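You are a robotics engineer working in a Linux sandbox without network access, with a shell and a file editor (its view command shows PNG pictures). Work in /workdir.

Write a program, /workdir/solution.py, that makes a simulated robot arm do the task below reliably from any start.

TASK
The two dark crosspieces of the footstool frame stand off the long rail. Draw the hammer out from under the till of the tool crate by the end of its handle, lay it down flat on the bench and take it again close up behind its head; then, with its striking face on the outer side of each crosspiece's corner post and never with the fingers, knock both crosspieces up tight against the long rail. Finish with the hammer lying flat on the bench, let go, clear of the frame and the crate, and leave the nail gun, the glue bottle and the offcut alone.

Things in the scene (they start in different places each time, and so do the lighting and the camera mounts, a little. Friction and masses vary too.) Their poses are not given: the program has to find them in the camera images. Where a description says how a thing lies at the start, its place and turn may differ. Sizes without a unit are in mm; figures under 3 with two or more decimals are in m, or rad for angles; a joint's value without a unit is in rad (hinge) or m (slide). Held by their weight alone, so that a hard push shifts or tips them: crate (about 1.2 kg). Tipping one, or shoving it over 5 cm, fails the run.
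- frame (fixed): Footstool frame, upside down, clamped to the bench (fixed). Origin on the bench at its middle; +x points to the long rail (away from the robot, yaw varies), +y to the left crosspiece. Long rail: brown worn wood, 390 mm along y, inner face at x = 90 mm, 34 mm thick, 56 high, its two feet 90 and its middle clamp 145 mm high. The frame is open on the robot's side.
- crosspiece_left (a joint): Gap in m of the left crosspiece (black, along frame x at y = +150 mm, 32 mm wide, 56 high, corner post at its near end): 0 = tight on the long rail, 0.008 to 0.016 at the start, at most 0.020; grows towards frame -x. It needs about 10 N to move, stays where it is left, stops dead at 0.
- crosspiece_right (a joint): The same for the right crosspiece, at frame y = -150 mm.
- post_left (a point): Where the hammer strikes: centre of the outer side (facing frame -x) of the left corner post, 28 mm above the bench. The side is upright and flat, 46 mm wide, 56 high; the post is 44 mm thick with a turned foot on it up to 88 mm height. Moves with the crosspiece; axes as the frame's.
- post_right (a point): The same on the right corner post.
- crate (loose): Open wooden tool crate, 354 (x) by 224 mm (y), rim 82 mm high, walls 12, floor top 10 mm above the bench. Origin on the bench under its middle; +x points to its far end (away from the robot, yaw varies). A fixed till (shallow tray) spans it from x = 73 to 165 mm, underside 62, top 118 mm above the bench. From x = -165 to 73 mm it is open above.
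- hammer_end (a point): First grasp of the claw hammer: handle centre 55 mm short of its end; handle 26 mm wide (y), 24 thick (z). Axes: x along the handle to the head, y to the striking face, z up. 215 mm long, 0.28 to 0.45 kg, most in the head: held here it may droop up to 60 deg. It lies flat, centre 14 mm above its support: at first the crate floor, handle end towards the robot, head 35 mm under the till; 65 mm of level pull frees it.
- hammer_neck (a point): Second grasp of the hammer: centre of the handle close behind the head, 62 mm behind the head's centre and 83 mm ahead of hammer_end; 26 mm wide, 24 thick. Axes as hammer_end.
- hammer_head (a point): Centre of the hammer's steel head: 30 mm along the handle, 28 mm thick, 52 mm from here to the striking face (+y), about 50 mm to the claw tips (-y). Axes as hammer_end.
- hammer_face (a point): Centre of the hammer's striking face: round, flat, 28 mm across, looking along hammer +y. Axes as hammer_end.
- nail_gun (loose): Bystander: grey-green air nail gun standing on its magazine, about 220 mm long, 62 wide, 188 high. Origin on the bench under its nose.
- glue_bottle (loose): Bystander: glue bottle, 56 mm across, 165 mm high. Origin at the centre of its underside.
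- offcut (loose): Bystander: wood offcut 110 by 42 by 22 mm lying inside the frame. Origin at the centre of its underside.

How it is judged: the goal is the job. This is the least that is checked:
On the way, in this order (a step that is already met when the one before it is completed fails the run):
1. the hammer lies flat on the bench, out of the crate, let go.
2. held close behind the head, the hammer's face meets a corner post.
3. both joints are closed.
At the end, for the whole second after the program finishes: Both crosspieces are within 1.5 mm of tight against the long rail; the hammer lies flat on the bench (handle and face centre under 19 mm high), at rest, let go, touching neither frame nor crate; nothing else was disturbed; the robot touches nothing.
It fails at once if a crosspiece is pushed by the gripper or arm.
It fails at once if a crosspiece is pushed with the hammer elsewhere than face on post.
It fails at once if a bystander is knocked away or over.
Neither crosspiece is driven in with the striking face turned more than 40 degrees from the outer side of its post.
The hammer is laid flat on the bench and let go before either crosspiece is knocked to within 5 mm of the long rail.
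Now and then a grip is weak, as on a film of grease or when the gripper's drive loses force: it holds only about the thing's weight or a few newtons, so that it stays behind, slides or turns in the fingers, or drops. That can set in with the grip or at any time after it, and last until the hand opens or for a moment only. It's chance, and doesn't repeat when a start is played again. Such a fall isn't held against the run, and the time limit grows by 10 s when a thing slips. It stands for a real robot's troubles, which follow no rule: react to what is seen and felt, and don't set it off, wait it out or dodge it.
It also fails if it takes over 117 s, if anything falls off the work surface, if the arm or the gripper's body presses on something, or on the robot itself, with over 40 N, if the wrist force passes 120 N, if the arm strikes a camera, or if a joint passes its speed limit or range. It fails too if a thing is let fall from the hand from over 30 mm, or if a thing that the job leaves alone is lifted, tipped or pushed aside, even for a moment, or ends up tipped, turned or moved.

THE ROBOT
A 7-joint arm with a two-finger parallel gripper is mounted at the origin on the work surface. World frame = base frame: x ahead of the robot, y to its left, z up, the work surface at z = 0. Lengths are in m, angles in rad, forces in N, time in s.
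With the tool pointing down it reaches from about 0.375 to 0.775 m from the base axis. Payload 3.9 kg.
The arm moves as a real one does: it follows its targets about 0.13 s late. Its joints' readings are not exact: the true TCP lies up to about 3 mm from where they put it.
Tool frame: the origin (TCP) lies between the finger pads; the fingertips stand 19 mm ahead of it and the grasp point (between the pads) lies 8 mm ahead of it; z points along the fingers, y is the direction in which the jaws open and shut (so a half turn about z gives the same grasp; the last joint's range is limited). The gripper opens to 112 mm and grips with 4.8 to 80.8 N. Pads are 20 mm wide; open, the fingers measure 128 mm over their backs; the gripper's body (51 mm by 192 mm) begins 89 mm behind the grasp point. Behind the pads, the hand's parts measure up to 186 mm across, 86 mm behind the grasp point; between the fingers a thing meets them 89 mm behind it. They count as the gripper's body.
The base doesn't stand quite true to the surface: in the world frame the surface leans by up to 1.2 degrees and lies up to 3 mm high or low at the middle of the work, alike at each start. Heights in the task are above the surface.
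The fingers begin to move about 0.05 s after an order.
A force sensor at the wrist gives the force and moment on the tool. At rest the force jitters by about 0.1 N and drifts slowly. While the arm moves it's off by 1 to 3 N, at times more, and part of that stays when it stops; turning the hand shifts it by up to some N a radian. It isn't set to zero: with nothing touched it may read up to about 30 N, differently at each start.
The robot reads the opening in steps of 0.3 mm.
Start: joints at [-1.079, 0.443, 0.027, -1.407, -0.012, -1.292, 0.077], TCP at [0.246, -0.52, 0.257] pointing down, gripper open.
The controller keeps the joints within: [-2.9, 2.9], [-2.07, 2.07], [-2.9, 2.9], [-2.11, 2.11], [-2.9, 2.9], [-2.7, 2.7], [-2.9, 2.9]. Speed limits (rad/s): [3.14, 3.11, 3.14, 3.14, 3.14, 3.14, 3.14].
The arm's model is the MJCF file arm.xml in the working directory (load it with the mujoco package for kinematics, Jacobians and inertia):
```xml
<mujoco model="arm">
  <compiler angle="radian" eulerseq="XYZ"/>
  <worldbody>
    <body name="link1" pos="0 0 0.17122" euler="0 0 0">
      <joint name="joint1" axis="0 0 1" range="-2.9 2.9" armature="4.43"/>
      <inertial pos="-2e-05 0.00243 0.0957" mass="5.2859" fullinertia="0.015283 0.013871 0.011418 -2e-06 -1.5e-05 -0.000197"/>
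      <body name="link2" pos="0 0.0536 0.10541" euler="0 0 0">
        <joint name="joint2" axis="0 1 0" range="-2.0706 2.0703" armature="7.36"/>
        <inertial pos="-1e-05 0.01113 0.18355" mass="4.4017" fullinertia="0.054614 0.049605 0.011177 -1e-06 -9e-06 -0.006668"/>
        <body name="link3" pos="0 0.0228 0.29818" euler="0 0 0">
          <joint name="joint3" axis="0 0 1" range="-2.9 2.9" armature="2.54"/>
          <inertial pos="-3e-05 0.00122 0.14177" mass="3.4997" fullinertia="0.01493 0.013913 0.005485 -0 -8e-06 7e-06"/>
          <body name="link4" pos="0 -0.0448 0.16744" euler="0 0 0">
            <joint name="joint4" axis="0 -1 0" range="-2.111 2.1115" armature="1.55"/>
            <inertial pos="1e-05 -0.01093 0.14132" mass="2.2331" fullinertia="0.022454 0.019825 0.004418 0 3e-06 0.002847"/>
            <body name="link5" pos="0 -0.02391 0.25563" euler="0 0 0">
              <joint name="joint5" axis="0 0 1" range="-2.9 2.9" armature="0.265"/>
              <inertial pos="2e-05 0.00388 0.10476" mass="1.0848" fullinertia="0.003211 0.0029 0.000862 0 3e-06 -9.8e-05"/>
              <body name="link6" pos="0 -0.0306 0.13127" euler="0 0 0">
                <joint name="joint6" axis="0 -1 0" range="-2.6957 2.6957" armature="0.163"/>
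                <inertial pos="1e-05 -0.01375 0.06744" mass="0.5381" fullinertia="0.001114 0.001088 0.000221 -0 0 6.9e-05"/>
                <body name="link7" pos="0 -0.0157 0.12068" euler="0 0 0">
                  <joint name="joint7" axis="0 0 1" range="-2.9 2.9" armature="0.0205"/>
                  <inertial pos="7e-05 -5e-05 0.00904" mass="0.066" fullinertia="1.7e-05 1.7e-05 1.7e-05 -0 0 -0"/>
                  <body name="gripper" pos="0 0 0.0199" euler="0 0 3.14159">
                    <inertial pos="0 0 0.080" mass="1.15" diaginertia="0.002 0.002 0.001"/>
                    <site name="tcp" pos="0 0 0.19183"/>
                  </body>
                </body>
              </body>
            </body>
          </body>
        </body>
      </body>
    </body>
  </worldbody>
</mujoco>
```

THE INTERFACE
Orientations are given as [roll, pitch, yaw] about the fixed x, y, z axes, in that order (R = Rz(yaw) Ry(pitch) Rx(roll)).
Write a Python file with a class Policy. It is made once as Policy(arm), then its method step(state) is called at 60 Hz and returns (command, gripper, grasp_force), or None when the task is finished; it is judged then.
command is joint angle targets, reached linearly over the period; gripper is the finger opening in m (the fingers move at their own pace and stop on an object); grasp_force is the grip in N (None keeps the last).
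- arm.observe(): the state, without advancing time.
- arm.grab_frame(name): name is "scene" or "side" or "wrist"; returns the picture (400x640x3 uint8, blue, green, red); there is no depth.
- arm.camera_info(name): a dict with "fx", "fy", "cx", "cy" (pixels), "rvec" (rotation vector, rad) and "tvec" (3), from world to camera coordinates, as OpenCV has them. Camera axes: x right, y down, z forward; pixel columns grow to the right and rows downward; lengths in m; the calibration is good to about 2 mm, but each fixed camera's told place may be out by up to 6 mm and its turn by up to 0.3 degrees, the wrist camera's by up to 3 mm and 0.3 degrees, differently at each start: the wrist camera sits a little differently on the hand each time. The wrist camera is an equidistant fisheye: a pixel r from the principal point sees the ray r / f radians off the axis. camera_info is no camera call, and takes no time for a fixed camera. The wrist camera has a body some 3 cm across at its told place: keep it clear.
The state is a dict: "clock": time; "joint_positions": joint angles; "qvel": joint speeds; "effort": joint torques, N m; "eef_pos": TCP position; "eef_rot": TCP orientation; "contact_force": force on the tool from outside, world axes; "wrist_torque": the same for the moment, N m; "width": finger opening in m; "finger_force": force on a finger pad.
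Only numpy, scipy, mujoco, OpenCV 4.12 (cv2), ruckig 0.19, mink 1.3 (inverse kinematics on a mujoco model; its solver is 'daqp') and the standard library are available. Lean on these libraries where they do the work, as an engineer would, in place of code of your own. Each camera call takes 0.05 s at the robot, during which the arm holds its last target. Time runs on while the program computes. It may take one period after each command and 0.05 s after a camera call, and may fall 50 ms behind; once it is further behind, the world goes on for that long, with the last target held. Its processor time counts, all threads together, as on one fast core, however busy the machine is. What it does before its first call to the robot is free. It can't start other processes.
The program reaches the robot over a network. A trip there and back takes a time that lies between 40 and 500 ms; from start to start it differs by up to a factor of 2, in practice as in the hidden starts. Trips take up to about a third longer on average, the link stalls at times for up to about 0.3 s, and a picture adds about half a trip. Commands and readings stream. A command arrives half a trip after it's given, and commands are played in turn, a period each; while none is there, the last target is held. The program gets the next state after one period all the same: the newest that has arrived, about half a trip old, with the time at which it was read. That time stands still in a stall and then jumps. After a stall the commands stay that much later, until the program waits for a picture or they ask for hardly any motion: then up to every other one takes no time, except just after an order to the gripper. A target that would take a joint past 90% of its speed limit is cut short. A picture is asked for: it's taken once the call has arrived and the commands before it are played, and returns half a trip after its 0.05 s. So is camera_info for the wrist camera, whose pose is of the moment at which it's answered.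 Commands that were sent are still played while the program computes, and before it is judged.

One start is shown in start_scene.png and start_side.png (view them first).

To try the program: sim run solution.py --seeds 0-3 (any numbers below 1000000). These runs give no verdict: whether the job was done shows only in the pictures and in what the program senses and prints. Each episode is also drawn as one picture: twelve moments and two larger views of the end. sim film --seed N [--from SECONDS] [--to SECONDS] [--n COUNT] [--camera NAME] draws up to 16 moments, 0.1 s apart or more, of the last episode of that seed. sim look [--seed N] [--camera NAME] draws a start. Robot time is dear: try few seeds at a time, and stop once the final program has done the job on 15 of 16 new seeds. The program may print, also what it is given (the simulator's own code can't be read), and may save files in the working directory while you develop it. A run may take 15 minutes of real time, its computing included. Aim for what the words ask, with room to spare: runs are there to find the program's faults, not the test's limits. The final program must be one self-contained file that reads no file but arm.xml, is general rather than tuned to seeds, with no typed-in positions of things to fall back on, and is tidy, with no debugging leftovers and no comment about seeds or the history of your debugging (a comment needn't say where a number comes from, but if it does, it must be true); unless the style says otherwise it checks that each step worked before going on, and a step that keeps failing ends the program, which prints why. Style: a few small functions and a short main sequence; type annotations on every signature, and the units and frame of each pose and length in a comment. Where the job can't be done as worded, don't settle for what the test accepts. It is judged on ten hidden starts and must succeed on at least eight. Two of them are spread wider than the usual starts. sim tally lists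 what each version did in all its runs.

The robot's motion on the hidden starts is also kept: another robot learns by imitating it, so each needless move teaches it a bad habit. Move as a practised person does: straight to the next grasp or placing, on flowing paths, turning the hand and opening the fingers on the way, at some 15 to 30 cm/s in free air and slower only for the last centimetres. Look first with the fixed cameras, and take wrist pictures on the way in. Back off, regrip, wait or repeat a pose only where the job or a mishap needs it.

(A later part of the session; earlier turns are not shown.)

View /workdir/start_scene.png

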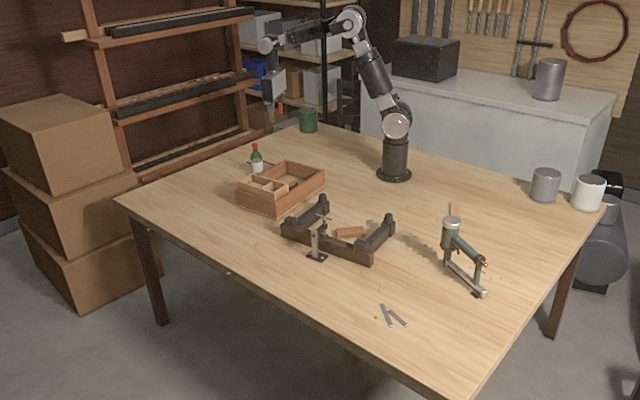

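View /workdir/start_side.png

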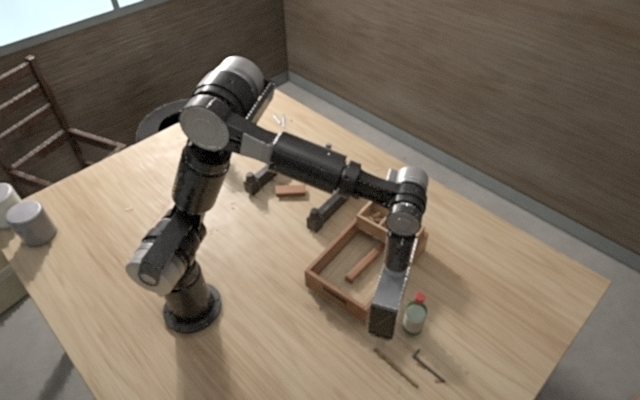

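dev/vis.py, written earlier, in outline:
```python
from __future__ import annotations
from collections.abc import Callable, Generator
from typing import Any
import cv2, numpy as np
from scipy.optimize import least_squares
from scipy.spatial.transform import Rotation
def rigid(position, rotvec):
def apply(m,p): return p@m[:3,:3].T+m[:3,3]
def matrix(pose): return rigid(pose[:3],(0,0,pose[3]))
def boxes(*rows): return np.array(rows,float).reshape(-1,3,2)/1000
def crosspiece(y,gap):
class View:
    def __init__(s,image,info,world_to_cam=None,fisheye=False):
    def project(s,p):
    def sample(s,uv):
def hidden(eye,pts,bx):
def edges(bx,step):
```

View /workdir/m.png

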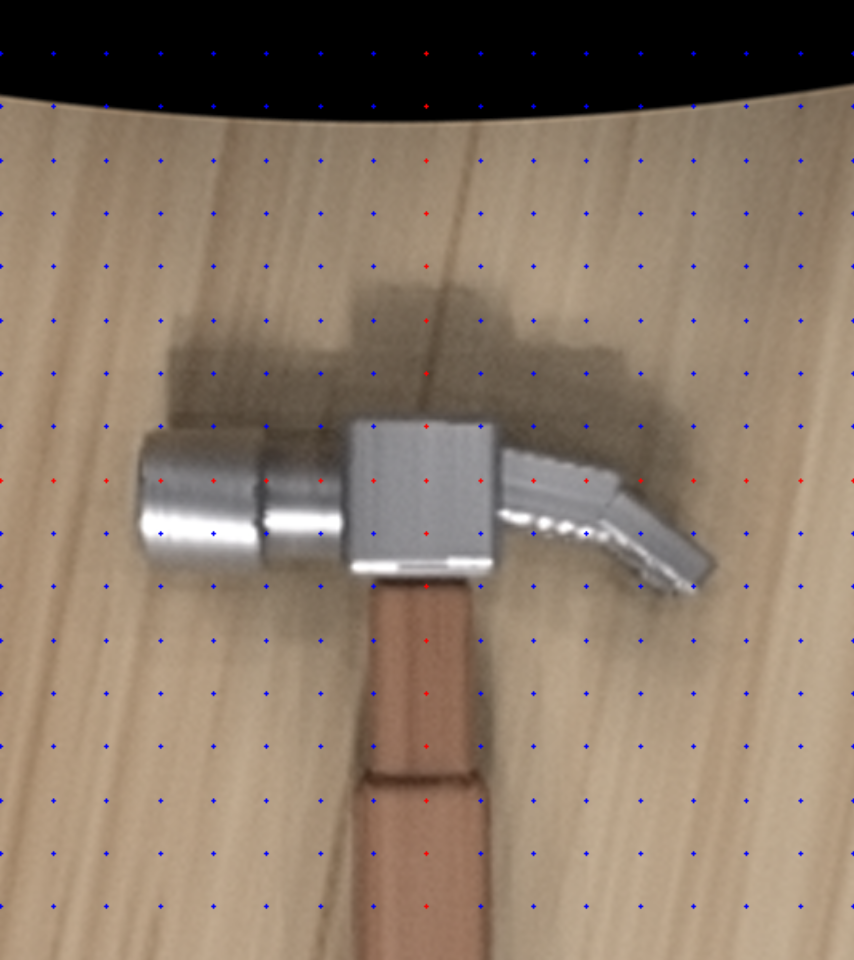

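```bash
cd /workdir; cat > dev/t.py <<'E'
import sys;sys.path.insert(0,'dev')
from vis import *
import pickle
p,l=pickle.load(open('data/exp1.pkl','rb'))
np.set_printoptions(precision=2,suppress=True,linewidth=200)
i0=[i for i,x in enumerate(l) if x[3]=='close'][0]+25
f0=l[i0][0]['contact_force'];t0=l[i0][0]['wrist_torque']
for i,(st,P,q,tag) in enumerate(l):
    if i%14==0 and not tag.startswith('hit'):
        R=Rotation.from_euler('z',st['eef_rot'][2]).as_matrix()
        F=R.T@(st['contact_force']-f0);T=R.T@(st['wrist_torque']-t0)
        print(tag,round(st['clock'],1),F,T,T-np.cross([0,0,-.12],F))
ax=np.array([np.cos(.182),np.sin(.182),0]);o=np.array([.63+.006*.98-.032*.2,.17+.006*.2+.032*.98,0])
for tg in sorted({x[3] for x in l if x[3].startswith('hit')}):
    I=[i for i,x in enumerate(l) if x[3]==tg];I=range(I[0]+25,min(I[-1]+25,len(l)))
    F=np.array([l[i][0]['contact_force']@ax for i in I]);X=np.array([(l[i][0]['eef_pos']-o)@ax+.171 for i in I])
    print(tg,(F[0]-F).max().round(1),(X.max()*1e3).round(1))
E
python dev/t.py
```

```text
 0.0 [-0.02  1.22  0.77] [-0.11  0.33  0.21] [-0.26  0.33  0.21]
 0.1 [-0.02  1.2   0.74] [-0.11  0.34  0.21] [-0.25  0.33  0.21]
 0.3 [-0.24  1.53  0.7 ] [-0.08  0.36  0.19] [-0.26  0.33  0.19]
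 0.5 [0.34 1.36 0.97] [-0.09  0.27  0.21] [-0.25  0.31  0.21]
 0.8 [ 0.02 -0.68  1.4 ] [-0.1   0.28  0.18] [-0.02  0.28  0.18]
 1.0 [0.08 0.32 0.07] [-0.04  0.25  0.17] [-0.08  0.26  0.17]
 1.2 [-0.53  0.9   0.63] [-0.01  0.21  0.14] [-0.12  0.14  0.14]
 1.5 [ 0.36  0.53 -0.02] [-0.01  0.16  0.11] [-0.07  0.2   0.11]
 1.7 [0.34 0.41 1.1 ] [0.02 0.11 0.09] [-0.03  0.15  0.09]
 1.9 [0.5  0.23 0.71] [0.02 0.1  0.06] [-0.01  0.16  0.06]
 2.2 [-0.42  0.43  0.46] [0.02 0.04 0.03] [-0.04 -0.01  0.03]
 2.4 [0.06 0.61 1.44] [ 0.05 -0.02  0.01] [-0.02 -0.01  0.01]
 2.6 [ 0.53 -0.    0.79] [ 0.02 -0.   -0.  ] [ 0.02  0.06 -0.  ]
 2.9 [ 0.38 -0.23  0.69] [-0.01  0.01 -0.01] [ 0.02  0.05 -0.01]
 3.1 [0.48 0.87 0.52] [-0.    0.01  0.01] [-0.11  0.07  0.01]
close 3.3 [0.23 0.06 0.34] [ 0.  0. -0.] [-0.    0.03 -0.  ]
close 3.5 [ 0.3   0.07 -0.09] [ 0. -0.  0.] [-0.    0.04  0.  ]
close 3.8 [0.24 0.09 0.63] [-0.    0.    0.01] [-0.01  0.03  0.01]
close 4.0 [-0.45 -0.37  0.54] [-0.16  0.15 -0.07] [-0.11  0.09 -0.07]
pull 4.2 [-0.38 -0.21  0.78] [-0.13  0.14 -0.07] [-0.11  0.09 -0.07]
pull 4.5 [-0.48 -0.18  0.7 ] [-0.12  0.14 -0.03] [-0.1   0.09 -0.03]
pull 4.7 [-0.42 -0.19  0.81] [-0.11  0.16 -0.01] [-0.09  0.11 -0.01]
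pull 4.9 [ 6.05  2.69 35.12] [ 0.72 -1.03 -0.07] [ 0.4  -0.31 -0.07]
pull 5.2 [ 9.41 -0.52 23.67] [ 0.24 -1.68 -0.08] [ 0.3  -0.55 -0.08]
pull 5.4 [ 7.12 -0.12 17.05] [ 0.09 -1.39 -0.03] [ 0.1  -0.53 -0.03]
lift 6.6 [ 6.52  0.72 14.46] [ 0.16 -1.35 -0.03] [ 0.08 -0.57 -0.03]
lift 6.8 [ 6.52  0.81 14.56] [ 0.15 -1.35 -0.02] [ 0.05 -0.57 -0.02]
lift 7.0 [ 4.89 -0.18  8.47] [-0.06 -0.95 -0.02] [-0.04 -0.36 -0.02]
lift 7.3 [-1.15  1.29 -4.82] [0.05 0.74 0.03] [-0.11  0.6   0.03]
lift 7.5 [ 0.2   0.31 -3.62] [-0.04  0.56  0.  ] [-0.07  0.58  0.  ]
lift 7.7 [ 0.11  0.48 -3.74] [-0.03  0.56 -0.  ] [-0.09  0.57 -0.  ]
lift 8.0 [ 0.1   0.31 -3.91] [-0.04  0.58 -0.  ] [-0.08  0.59 -0.  ]
lift 8.2 [ 0.33  0.51 -3.19] [-0.05  0.53 -0.  ] [-0.11  0.57 -0.  ]
carry 8.4 [ 0.08 -0.04 -3.13] [-0.03  0.56 -0.  ] [-0.03  0.57 -0.  ]
carry 10.0 [ 0.05  0.06 -3.83] [-0.03  0.59 -0.  ] [-0.04  0.6  -0.  ]
carry 10.2 [ 0.09  0.2  -3.68] [-0.03  0.57  0.01] [-0.06  0.58  0.01]
carry 10.5 [ 0.67 -2.14 -3.42] [-0.25  0.52 -0.05] [ 0.01  0.6  -0.05]
carry 10.7 [ 0.85 -0.45 -3.43] [-0.01  0.6   0.04] [0.04 0.7  0.04]
carry 11.0 [ 0.48  0.07 -3.62] [-0.01  0.66  0.08] [-0.02  0.72  0.08]
carry 11.2 [-0.39  0.8  -4.56] [-0.01  0.7   0.09] [-0.11  0.66  0.09]
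carry 11.4 [ 0.64  0.11 -4.93] [-0.03  0.76  0.12] [-0.04  0.84  0.12]
carry 11.7 [ 0.59  0.46 -3.34] [-0.06  0.81  0.16] [-0.11  0.88  0.16]
carry 11.9 [ 0.93  1.   -4.42] [-0.06  0.84  0.21] [-0.18  0.95  0.21]
carry 12.1 [ 0.14  1.3  -4.2 ] [-0.15  0.88  0.22] [-0.31  0.89  0.22]
lay 13.8 [-0.39  1.28 -3.71] [-0.17  0.92  0.22] [-0.32  0.87  0.22]
lay 13.9 [-0.37  1.2  -3.73] [-0.18  0.92  0.22] [-0.32  0.87  0.22]
lay 14.2 [-0.32  1.31 -3.67] [-0.17  0.92  0.22] [-0.33  0.88  0.22]
lay 14.5 [-0.6   1.84 -3.35] [-0.12  0.96  0.24] [-0.34  0.89  0.24]
lay 14.7 [-0.37  0.99 -3.63] [-0.17  0.91  0.23] [-0.29  0.86  0.23]
lay 14.9 [-0.02  0.76 -4.02] [-0.19  0.9   0.22] [-0.28  0.9   0.22]
lay 15.2 [-0.9   0.97 -3.66] [-0.18  0.91  0.22] [-0.29  0.8   0.22]
lay 15.4 [-0.06  1.41 -3.87] [-0.18  0.91  0.23] [-0.35  0.9   0.23]
lay 15.6 [-0.08  2.15 -3.37] [-0.17  0.92  0.23] [-0.43  0.91  0.23]
lay 15.9 [-0.4   1.55 -4.32] [-0.17  0.94  0.22] [-0.36  0.9   0.22]
lay 16.1 [ 0.38  1.87 -1.53] [-0.05  0.41  0.29] [-0.28  0.46  0.29]
lay 16.4 [-0.05  0.13  1.6 ] [-0.43  0.09  0.09] [-0.45  0.09  0.09]
lay 16.5 [-2.06  0.8   1.67] [-0.29  0.48  0.15] [-0.38  0.23  0.15]
open 17.7 [-1.97 -0.53 11.93] [-0.51  0.53  0.29] [-0.45  0.3   0.29]
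open 17.9 [-1.9  -0.57 11.99] [-0.51  0.54  0.28] [-0.44  0.31  0.28]
open 18.1 [-0.41  1.12  0.59] [-0.18  0.37  0.23] [-0.31  0.32  0.23]
open 18.4 [-0.34  1.28  0.81] [-0.16  0.35  0.23] [-0.31  0.31  0.23]
open 18.6 [-0.12  1.38  0.61] [-0.16  0.34  0.23] [-0.33  0.33  0.23]
open 18.9 [-0.59  1.45  0.87] [-0.16  0.36  0.23] [-0.34  0.29  0.23]
open 19.1 [-0.01  0.75  0.82] [-0.15  0.36  0.23] [-0.24  0.36  0.23]
open 19.3 [0.39 0.9  0.81] [-0.16  0.3   0.23] [-0.26  0.35  0.23]
open 20.5 [-0.4   1.45  0.87] [-0.15  0.35  0.23] [-0.32  0.31  0.23]
open 20.7 [-0.45  1.46  0.77] [-0.15  0.35  0.24] [-0.33  0.3   0.24]
open 20.9 [-0.36  0.95  1.  ] [-0.17  0.37  0.23] [-0.29  0.33  0.23]
open 21.2 [-0.34  1.65  1.08] [-0.17  0.34  0.23] [-0.37  0.3   0.23]
open 21.4 [-0.85  1.54  0.62] [-0.16  0.34  0.23] [-0.34  0.24  0.23]
close2 21.6 [-0.63  1.6   0.35] [-0.15  0.33  0.24] [-0.34  0.26  0.24]
close2 21.8 [-0.37  1.63  0.75] [-0.15  0.33  0.23] [-0.35  0.29  0.23]
close2 22.1 [-0.42  1.3   0.96] [-0.16  0.36  0.23] [-0.31  0.31  0.23]
close2 22.1 [-0.53  1.3   0.73] [-0.15  0.35  0.23] [-0.3   0.29  0.23]
to 22.6 [0.07 1.03 2.9 ] [-0.26  0.27  0.2 ] [-0.38  0.28  0.2 ]
to 22.8 [1.74 0.38 4.45] [-0.42 -0.08  0.09] [-0.47  0.13  0.09]
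to 23.0 [-0.62  4.97 12.84] [0.59 0.45 0.12] [-0.    0.38  0.12]
to 23.3 [ 0.44  0.32 -3.93] [-0.28  0.45  0.22] [-0.32  0.5   0.22]
to 23.4 [ 0.83  1.93 -2.8 ] [-0.06  0.35  0.23] [-0.29  0.44  0.23]
to 23.7 [-0.3   1.27 -3.44] [-0.17  0.53  0.23] [-0.32  0.5   0.23]
to 24.0 [ 0.3   1.73 -3.78] [-0.17  0.54  0.23] [-0.38  0.58  0.23]
to 24.1 [-0.74  1.02 -4.36] [-0.18  0.54  0.23] [-0.31  0.45  0.23]
to 31.7 [-0.36  1.4  -3.75] [-0.17  0.54  0.23] [-0.34  0.5   0.23]
to 31.8 [-0.34  1.51 -3.59] [-0.17  0.53  0.23] [-0.35  0.49  0.23]
to 32.2 [-0.31  1.36 -3.71] [-0.19  0.53  0.23] [-0.35  0.5   0.23]
to 32.4 [-0.19  2.04 -4.08] [-0.11  0.5   0.23] [-0.35  0.48  0.23]
to 32.6 [ 0.42  2.59 -3.09] [-0.05  0.47  0.24] [-0.36  0.52  0.24]
to 32.8 [-0.83  1.11 -3.38] [-0.21  0.63  0.23] [-0.34  0.53  0.23]
to 33.1 [-0.76  2.01 -3.65] [-0.17  0.54  0.23] [-0.41  0.45  0.23]
to 33.3 [-0.05  1.75 -3.36] [-0.17  0.55  0.23] [-0.38  0.54  0.23]
to 33.5 [-0.47  0.87 -3.37] [-0.17  0.54  0.23] [-0.28  0.49  0.23]
to 33.8 [ 0.31  2.11 -3.19] [-0.17  0.55  0.22] [-0.42  0.58  0.22]
hit -0.15 -0.002 10.2 -6.1
hit -0.15 -0.008 5.6 -9.9
hit -0.15 0.002 10.6 -2.5
hit -0.15 0.005 10.2 0.8
hit 0.15 -0.002 11.0 -6.2
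hit 0.15 -0.008 10.0 -11.4
hit 0.15 0.002 9.6 -1.7
hit 0.15 0.005 10.1 1.4
```

```bash
cd /workdir; cat > dev/vis.py <<'E'
from __future__ import annotations
import itertools
from typing import Any
import cv2, numpy as np
from scipy.spatial.transform import Rotation
Array=np.ndarray
def rigid(position, rotvec):
    m=np.eye(4); m[:3,:3]=Rotation.from_rotvec(rotvec).as_matrix(); m[:3,3]=position; return m
def apply(m,p): return p@m[:3,:3].T+m[:3,3]
def pose(x=0.,y=0.,z=0.,yaw=0.,pitch=0.,roll=0.):
    m=np.eye(4); m[:3,:3]=Rotation.from_euler('xyz',(roll,pitch,yaw)).as_matrix(); m[:3,3]=x,y,z; return m
def heading(m): return np.arctan2(m[1,0],m[0,0])
BENCH=rigid((0,0,.0055),(.0075,.0060,0))
WOOD,STEEL,BLACK,BROWN,PALE=(1,0,0),(0,1,0),(0,.6,1),(0,0,1),(0,0,0)
def model(*rows):
    return [(np.array(list(itertools.product(r[0:2],r[2:4],r[4:6])))/1000,r[6]) for r in rows]
def piece(y): return model((-85,78,y-16,y+16,0,56,BLACK),(-129,-85,y-22,y+22,0,56,BLACK),(-120,-94,y-13,y+13,56,88,BLACK))
FRAME=model((90,124,-195,195,0,56,BROWN),(90,124,-168,-132,56,90,BLACK),(90,124,132,168,56,90,BLACK))+piece(150)+piece(-150)
CRATE=model((-177,177,-112,-100,10,82,WOOD),(-177,-165,-100,100,10,82,WOOD),(177-12,177,-100,100,10,82,WOOD),(-177,177,100,112,10,82,WOOD),(73,165,-100,100,82,118,PALE))
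HAMMER=model((-200,-53,-12,12,-10,10,WOOD),(-53,-15,-10,10,-8,8,WOOD),(-15,15,-14,14,-14,14,STEEL),(-10,10,14,30,-4,4,STEEL),(-14,14,30,52,-6,6,STEEL),
 (-4,8,-34,-14,-8,8,STEEL),(-11,2,-43,-34,-8,8,STEEL),(-17,-7,-52,-43,-8,8,STEEL))
GUN=model((-25,25,-25,25,85,188,STEEL),(-10,10,-10,10,0,85,STEEL),(25,180,-16,16,118,152,STEEL),(10,190,-10,10,10,42,STEEL),(150,166,-7,7,42,118,STEEL))
HAND=lambda w:model(*[(-14,14,s*(w*500-1),s*(w*500+22),-13,60,PALE) for s in (1,-1)])
class View:
    def __init__(s,image,info,hand=None,width=0):
        s.image=image; s.info=info; s.fisheye=hand is not None
        s.to_camera=rigid(info['tvec'],info['rvec'])@BENCH
        s.eye=np.linalg.inv(s.to_camera)[:3,3]
        b,g,r=cv2.split(cv2.log(cv2.GaussianBlur(image,(3,3),0).astype(np.float32)+8))
        win=np.s_[20:220:4,80:560:4] if s.fisheye else np.s_[170:320:4,200:520:4]
        cues=[(c-np.median(c[win])-lo)/span for c,lo,span in ((r-g,.03,.09),(b-r,.08,.15),(-r,.45,.35))]
        seen=np.ones_like(r)
        if s.fisheye:
            seen[275:]=0
            for c,_ in HAND(width): cv2.fillConvexPoly(seen,cv2.convexHull(np.int32(s.project(apply(hand,c)))),0)
        s.layers=cv2.merge([np.clip(c,0,1)*seen for c in cues]+[seen])
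    def project(s,p):
        x,y,z=np.moveaxis(apply(s.to_camera,p),-1,0)
        r=np.hypot(x,y)+1e-9
        k=np.arctan2(r,z)/r if s.fisheye else 1/z
        return np.stack([s.info['cx']+s.info['fx']*k*x,s.info['cy']+s.info['fy']*k*y],-1)
def match(view,parts,guess,reach,cell):
    corners=apply(guess,np.array([c for c,_ in parts]))
    plane=pose(*guess[:2,3],corners[...,2].mean(),heading(guess))
    corners,eye=apply(np.linalg.inv(plane),corners),apply(np.linalg.inv(plane),view.eye)
    cast=(eye[:2]+(corners[...,:2]-eye[:2])*eye[2]/(eye[2]-corners[...,2:]))/cell
    blur=max(2.,.004/cell); n=int(np.ceil(reach/cell))
    low=np.floor(cast.min((0,1))-2.5*blur); size=np.ceil(cast.max((0,1))+2.5*blur-low).astype(int)
    sketch=np.zeros((3*size[1],3*size[0],3),np.float32)
    for c,(_,colour) in zip(cast,parts): cv2.fillConvexPoly(sketch,cv2.convexHull(np.int32(np.round((c-low)*3+1))),colour)
    sketch=cv2.resize(sketch,size,interpolation=cv2.INTER_AREA)
    kernel=sketch-cv2.GaussianBlur(sketch,(0,0),blur)
    x,y=np.meshgrid(*[(np.arange(-n,k+n)+o)*cell for k,o in zip(size,low)])
    plan=cv2.remap(view.layers,view.project(apply(plane,np.dstack([x,y,0*x]))).astype(np.float32),None,cv2.INTER_LINEAR)
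    ideal=(kernel*sketch).sum(2)
    score=cv2.matchTemplate(plan[...,:3].copy(),kernel,cv2.TM_CCORR)/(.85*cv2.matchTemplate(plan[...,3].copy(),ideal,cv2.TM_CCORR)+.15*ideal.sum())
    _,best,_,at=cv2.minMaxLoc(score)
    found=guess.copy(); found[:3,3]+=plane[:3,:2]@(np.array(at)-n)*cell
    return best,found
def turned(p,a):
    m=pose(yaw=a)@p; m[:3,3]=p[:3,3]; return m
def locate(view,parts,guess,reach,turn,cell):
    step=cell/.08
    for _ in range(3):
        n=int(np.ceil(turn/step-1e-6))
        score,guess=max((match(view,parts,turned(guess,k*step),reach,cell) for k in range(-n,n+1)),key=lambda f:f[0])
        reach,turn,step,cell=3*cell,min(turn,step),step/2.5,cell/1.7
    return score,guess
def draw(v,parts,T,img,k=1,col=(0,255,0)):
    for c,_ in parts:
        c=apply(T,c)
        for i,j in itertools.combinations(range(8),2):
            if bin(i^j).count('1')==1:
                cv2.polylines(img,[np.int32(((v.project(np.linspace(c[i],c[j],8))+.5)*k-.5)*16)],False,col,1,cv2.LINE_AA,4)
E
cat > dev/t.py <<'E'
import sys;sys.path.insert(0,'dev')
from vis import *
import pickle,time
cv2.setNumThreads(1)
o=[]
for i in range(14):
    d=pickle.load(open(f'data/s{i}.pkl','rb'));t=time.process_time();v=View(*d['scene'])
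    img=cv2.resize(v.image,None,fx=2,fy=2,interpolation=cv2.INTER_CUBIC);r=[]
    for m,g,reach,turn in ((FRAME,pose(.6,0),.4,.8),(CRATE,pose(.55,0),.5,.8),(GUN,pose(.55,.3),.4,3.14)):
        s,T=locate(v,m,g,reach,turn,.01);draw(v,m,T,img,2);r.append(T)
        print('%.2f (%.3f %.3f %.2f) t%.2f'%(s,*T[:2,3],heading(T),time.process_time()-t),end=' | ');t=time.process_time()
    for T in r[1:]:
        X=np.linalg.inv(r[0])@T;print('%.3f %.3f %.2f'%(*X[:2,3],heading(X)),end=' | ')
    print()
    o.append(img[280:660,420:1060])
o.append(o[0]*0)
cv2.imwrite('m.png',np.vstack([np.hstack(o[i*3:i*3+3]) for i in range(5)]))
E
python dev/t.py
```

View /workdir/m.png

```text
0.32 (0.627 0.169 0.30) t0.24 | 0.37 (0.470 -0.270 -0.15) t0.21 | 0.25 (0.547 0.506 0.81) t0.33 | -0.282 -0.372 -0.45 | 0.025 0.346 0.50 | 
0.27 (0.623 0.207 0.18) t0.22 | 0.39 (0.588 -0.178 0.34) t0.18 | 0.13 (0.619 0.598 -2.44) t0.32 | -0.104 -0.373 0.16 | 0.066 0.386 -2.62 | 
0.32 (0.621 0.174 0.22) t0.22 | 0.45 (0.513 -0.232 0.02) t0.21 | 0.13 (0.585 0.576 1.10) t0.39 | -0.194 -0.373 -0.20 | 0.052 0.401 0.88 | 
0.34 (0.676 0.199 0.10) t0.23 | 0.41 (0.510 -0.180 -0.02) t0.21 | 0.24 (0.596 0.534 0.80) t0.35 | -0.201 -0.361 -0.12 | -0.047 0.342 0.70 | 
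0.30 (0.656 0.165 0.09) t0.19 | 0.47 (0.486 -0.351 -0.12) t0.21 | 0.31 (0.608 0.611 -2.48) t0.33 | -0.214 -0.499 -0.21 | -0.011 0.448 -2.57 | 
0.25 (0.677 0.188 -0.05) t0.20 | 0.40 (0.570 -0.205 0.09) t0.20 | 0.12 (0.642 0.669 -2.23) t0.37 | -0.088 -0.398 0.13 | -0.059 0.479 -2.18 | 
0.29 (0.677 0.238 0.12) t0.20 | 0.42 (0.484 -0.226 0.02) t0.22 | 0.14 (0.571 0.514 1.48) t0.36 | -0.250 -0.436 -0.10 | -0.071 0.287 1.35 | 
0.25 (0.640 0.043 -0.02) t0.23 | 0.33 (0.580 -0.332 -0.03) t0.22 | 0.14 (0.511 0.462 1.15) t0.38 | -0.053 -0.377 -0.01 | -0.137 0.416 1.17 | 
0.34 (0.637 0.216 0.16) t0.20 | 0.42 (0.560 -0.237 0.12) t0.22 | 0.18 (0.640 0.605 -2.51) t0.39 | -0.146 -0.436 -0.03 | 0.064 0.384 -2.67 | 
0.23 (0.611 0.096 0.03) t0.23 | 0.38 (0.533 -0.387 -0.28) t0.22 | 0.11 (0.586 0.596 -2.17) t0.36 | -0.093 -0.480 -0.32 | -0.010 0.500 -2.20 | 
0.21 (0.649 0.055 -0.18) t0.22 | 0.32 (0.500 -0.346 0.03) t0.20 | 0.12 (0.641 0.600 -2.48) t0.33 | -0.075 -0.421 0.21 | -0.106 0.535 -2.29 | 
0.35 (0.603 0.216 0.10) t0.20 | 0.38 (0.523 -0.290 -0.01) t0.20 | 0.14 (0.546 0.456 0.87) t0.33 | -0.127 -0.496 -0.11 | -0.034 0.244 0.78 | 
0.33 (0.716 0.135 -0.03) t0.20 | 0.43 (0.560 -0.220 -0.07) t0.21 | 0.20 (0.566 0.506 1.15) t0.39 | -0.147 -0.359 -0.04 | -0.159 0.367 1.18 | 
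0.27 (0.584 0.240 0.02) t0.28 | 0.38 (0.501 -0.379 -0.23) t0.22 | 0.23 (0.575 0.548 -2.69) t0.38 | -0.096 -0.616 -0.25 | -0.003 0.308 -2.71 |
```

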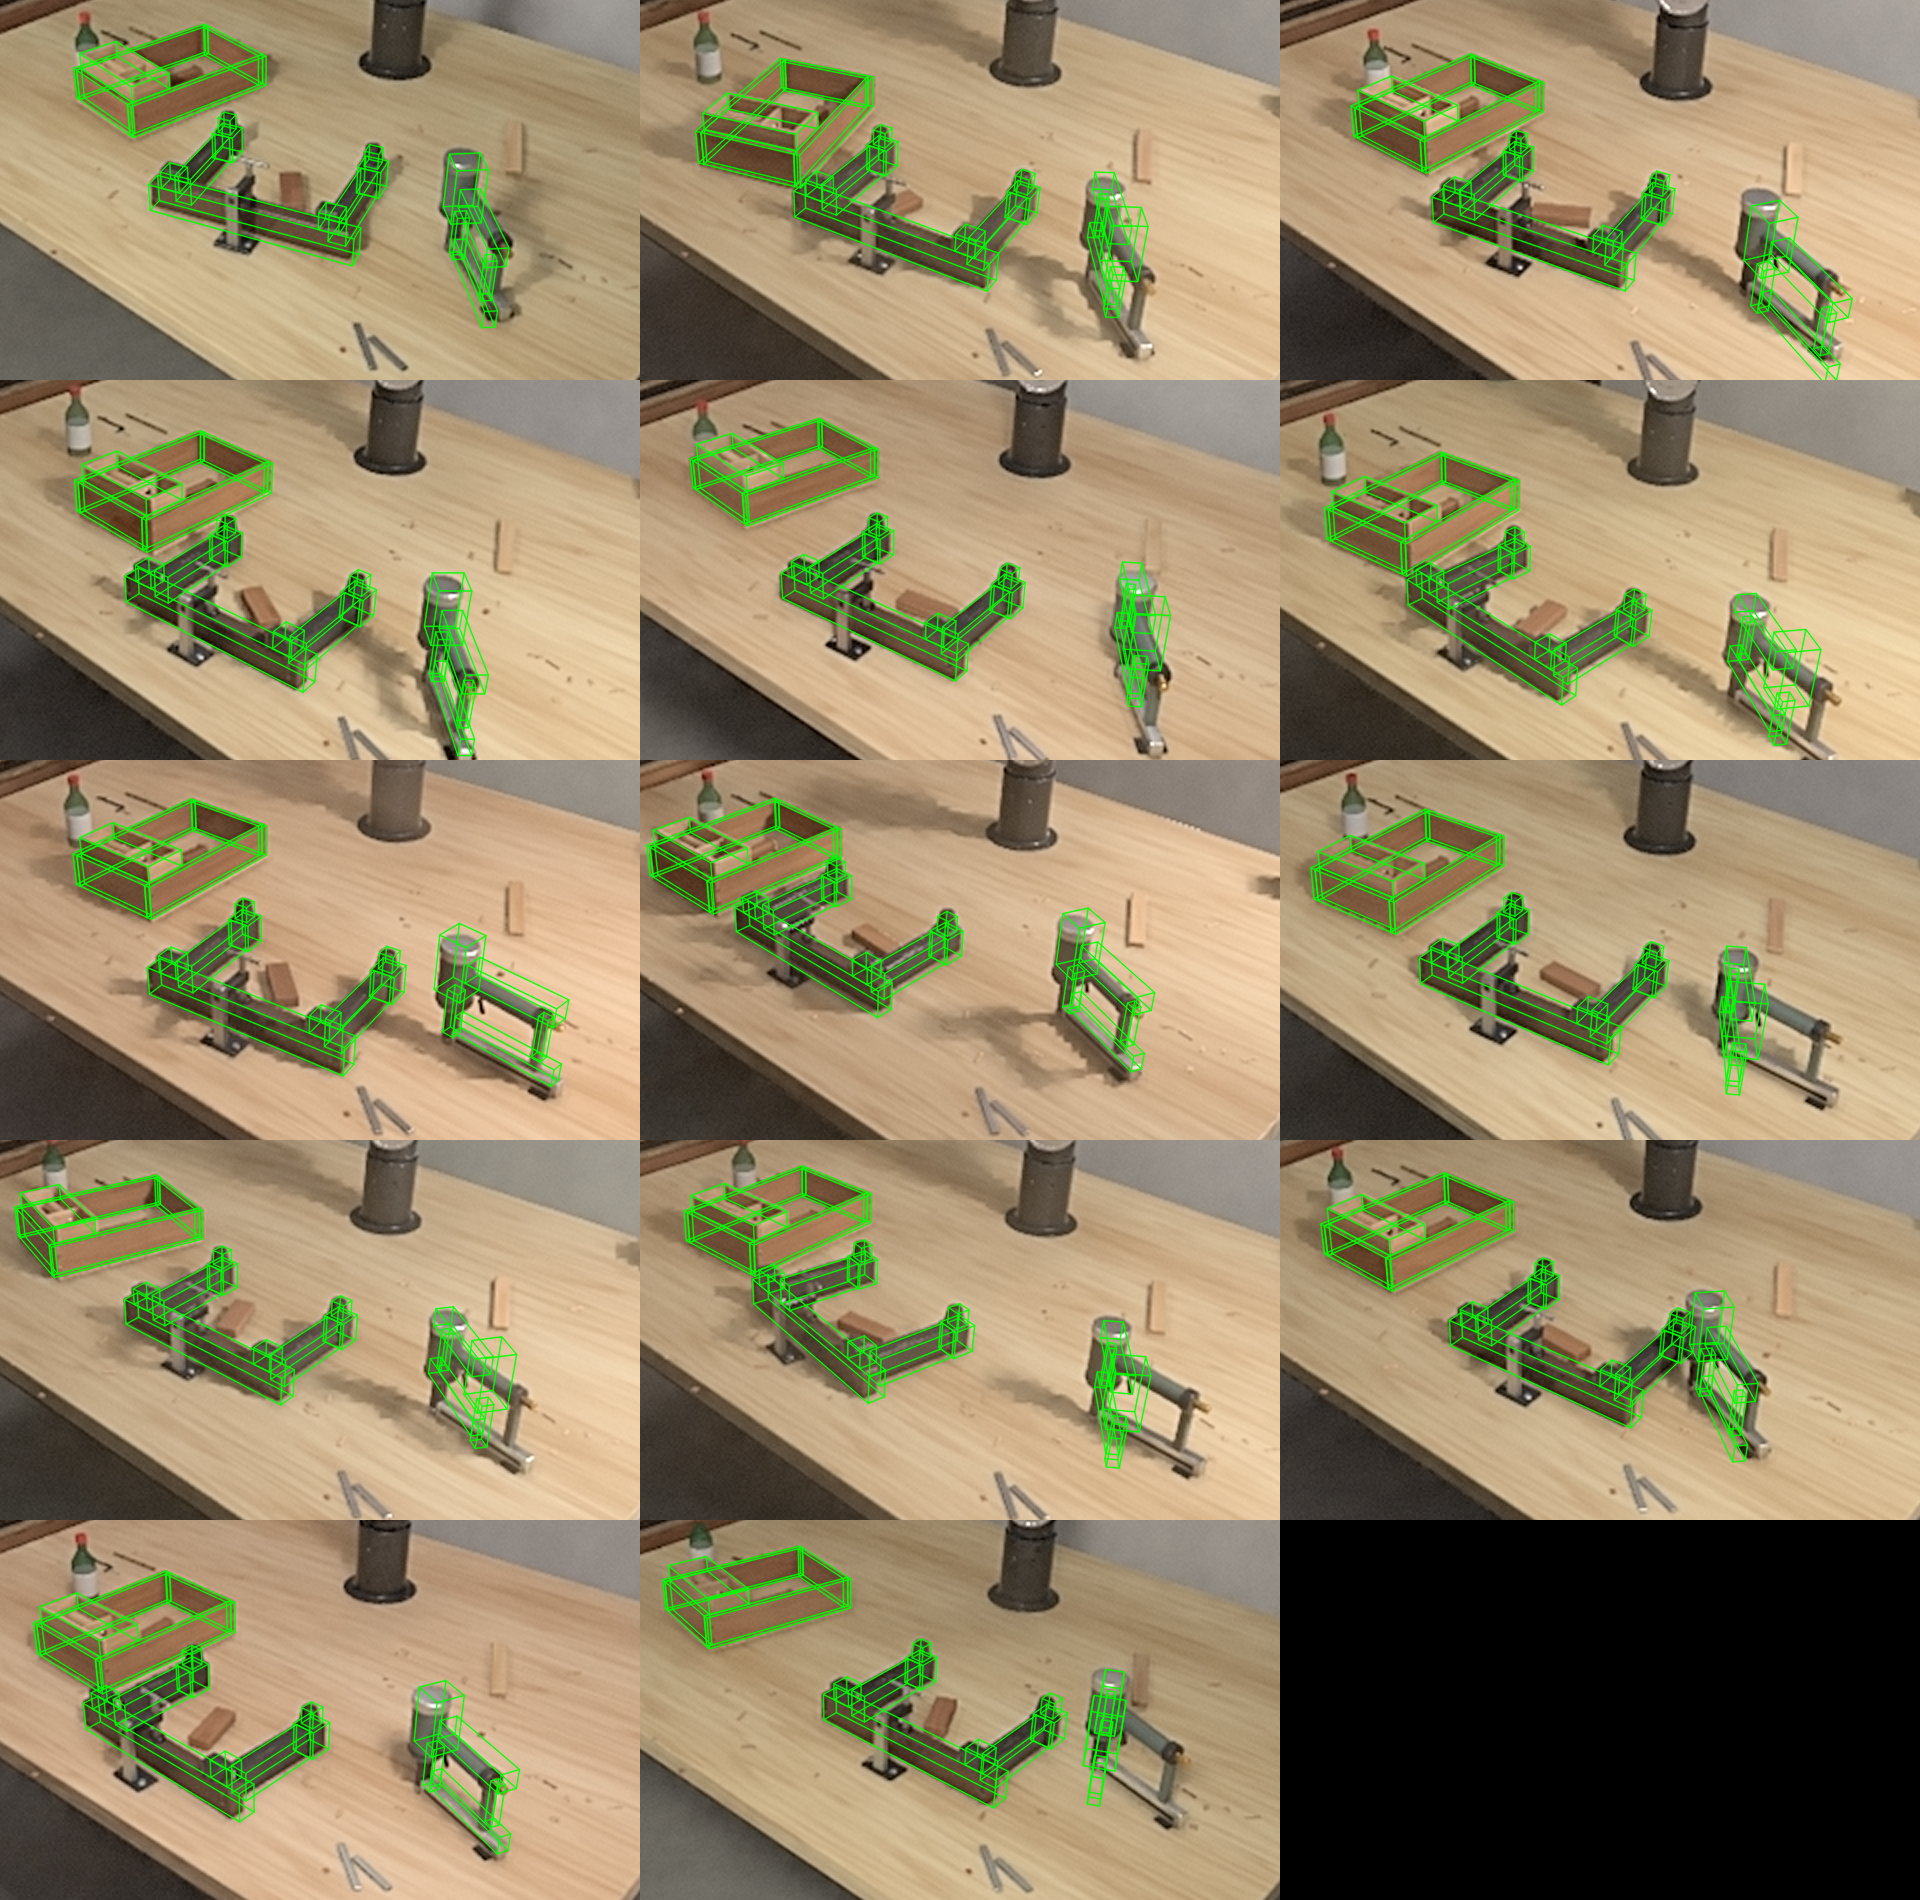

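```bash
cd /workdir; cat > dev/t.py <<'E'
import sys;sys.path.insert(0,'dev')
from vis import *
import pickle,time
def ground(v,u,z):
    R=v.to_camera[:3,:3];d=R.T@[(u[0]-v.info['cx'])/v.info['fx'],(u[1]-v.info['cy'])/v.info['fy'],1]
    return v.eye+d*(z-v.eye[2])/d[2]
o=[]
for i,cap,foot in ((10,(1112-640,1328-1140),(1215-640,1470-1140)),(8,(1738-1280,958-760),(1822-1280,1103-760)),(6,(458,945-760),(545,1093-760))):
    v=View(*pickle.load(open(f'data/s{i}.pkl','rb'))['scene'])
    f=lambda u:((u[0]+420)/2-.25,(u[1]+280)/2-.25)
    a=ground(v,f(cap),.188);b=ground(v,f(foot),0);print(a,b,np.linalg.norm((a-b)[:2]))
    T=pose(a[0],a[1],0,np.arctan2(*(b-a)[1::-1]));print(heading(T))
    x,z=np.meshgrid(np.arange(-.06,.24,.0005),np.arange(.22,-.03,-.0005))
    uv=v.project(apply(T,np.dstack([x,0*x,z]))).astype(np.float32)
    im=np.vstack([cv2.remap(v.image,uv,None,cv2.INTER_CUBIC),np.uint8(np.clip(cv2.remap(v.layers,uv,None,cv2.INTER_LINEAR)[...,:3]*255,0,255))])
    for xx in range(-60,240,20):
        for zz in range(-20,220,20): cv2.circle(im,((xx+60)*2,(220-zz)*2),1,(255,0,0) if xx*zz else (0,0,255),-1)
    o.append(im)
cv2.imwrite('m.png',np.hstack(o))
E
python dev/t.py
```

View /workdir/m.png

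```text
[0.57350042 0.52662957 0.188     ] [0.53833028 0.72331701 0.        ] 0.19980712578687068
1.7477386409529718
[0.5731601  0.54568777 0.188     ] [0.56951688 0.72219186 0.        ] 0.17654168187643263
1.5914343786280558
[0.60067656 0.5246423  0.188     ] [0.60775192 0.6996136  0.        ] 0.17511429747350898
1.5303811152475697
```

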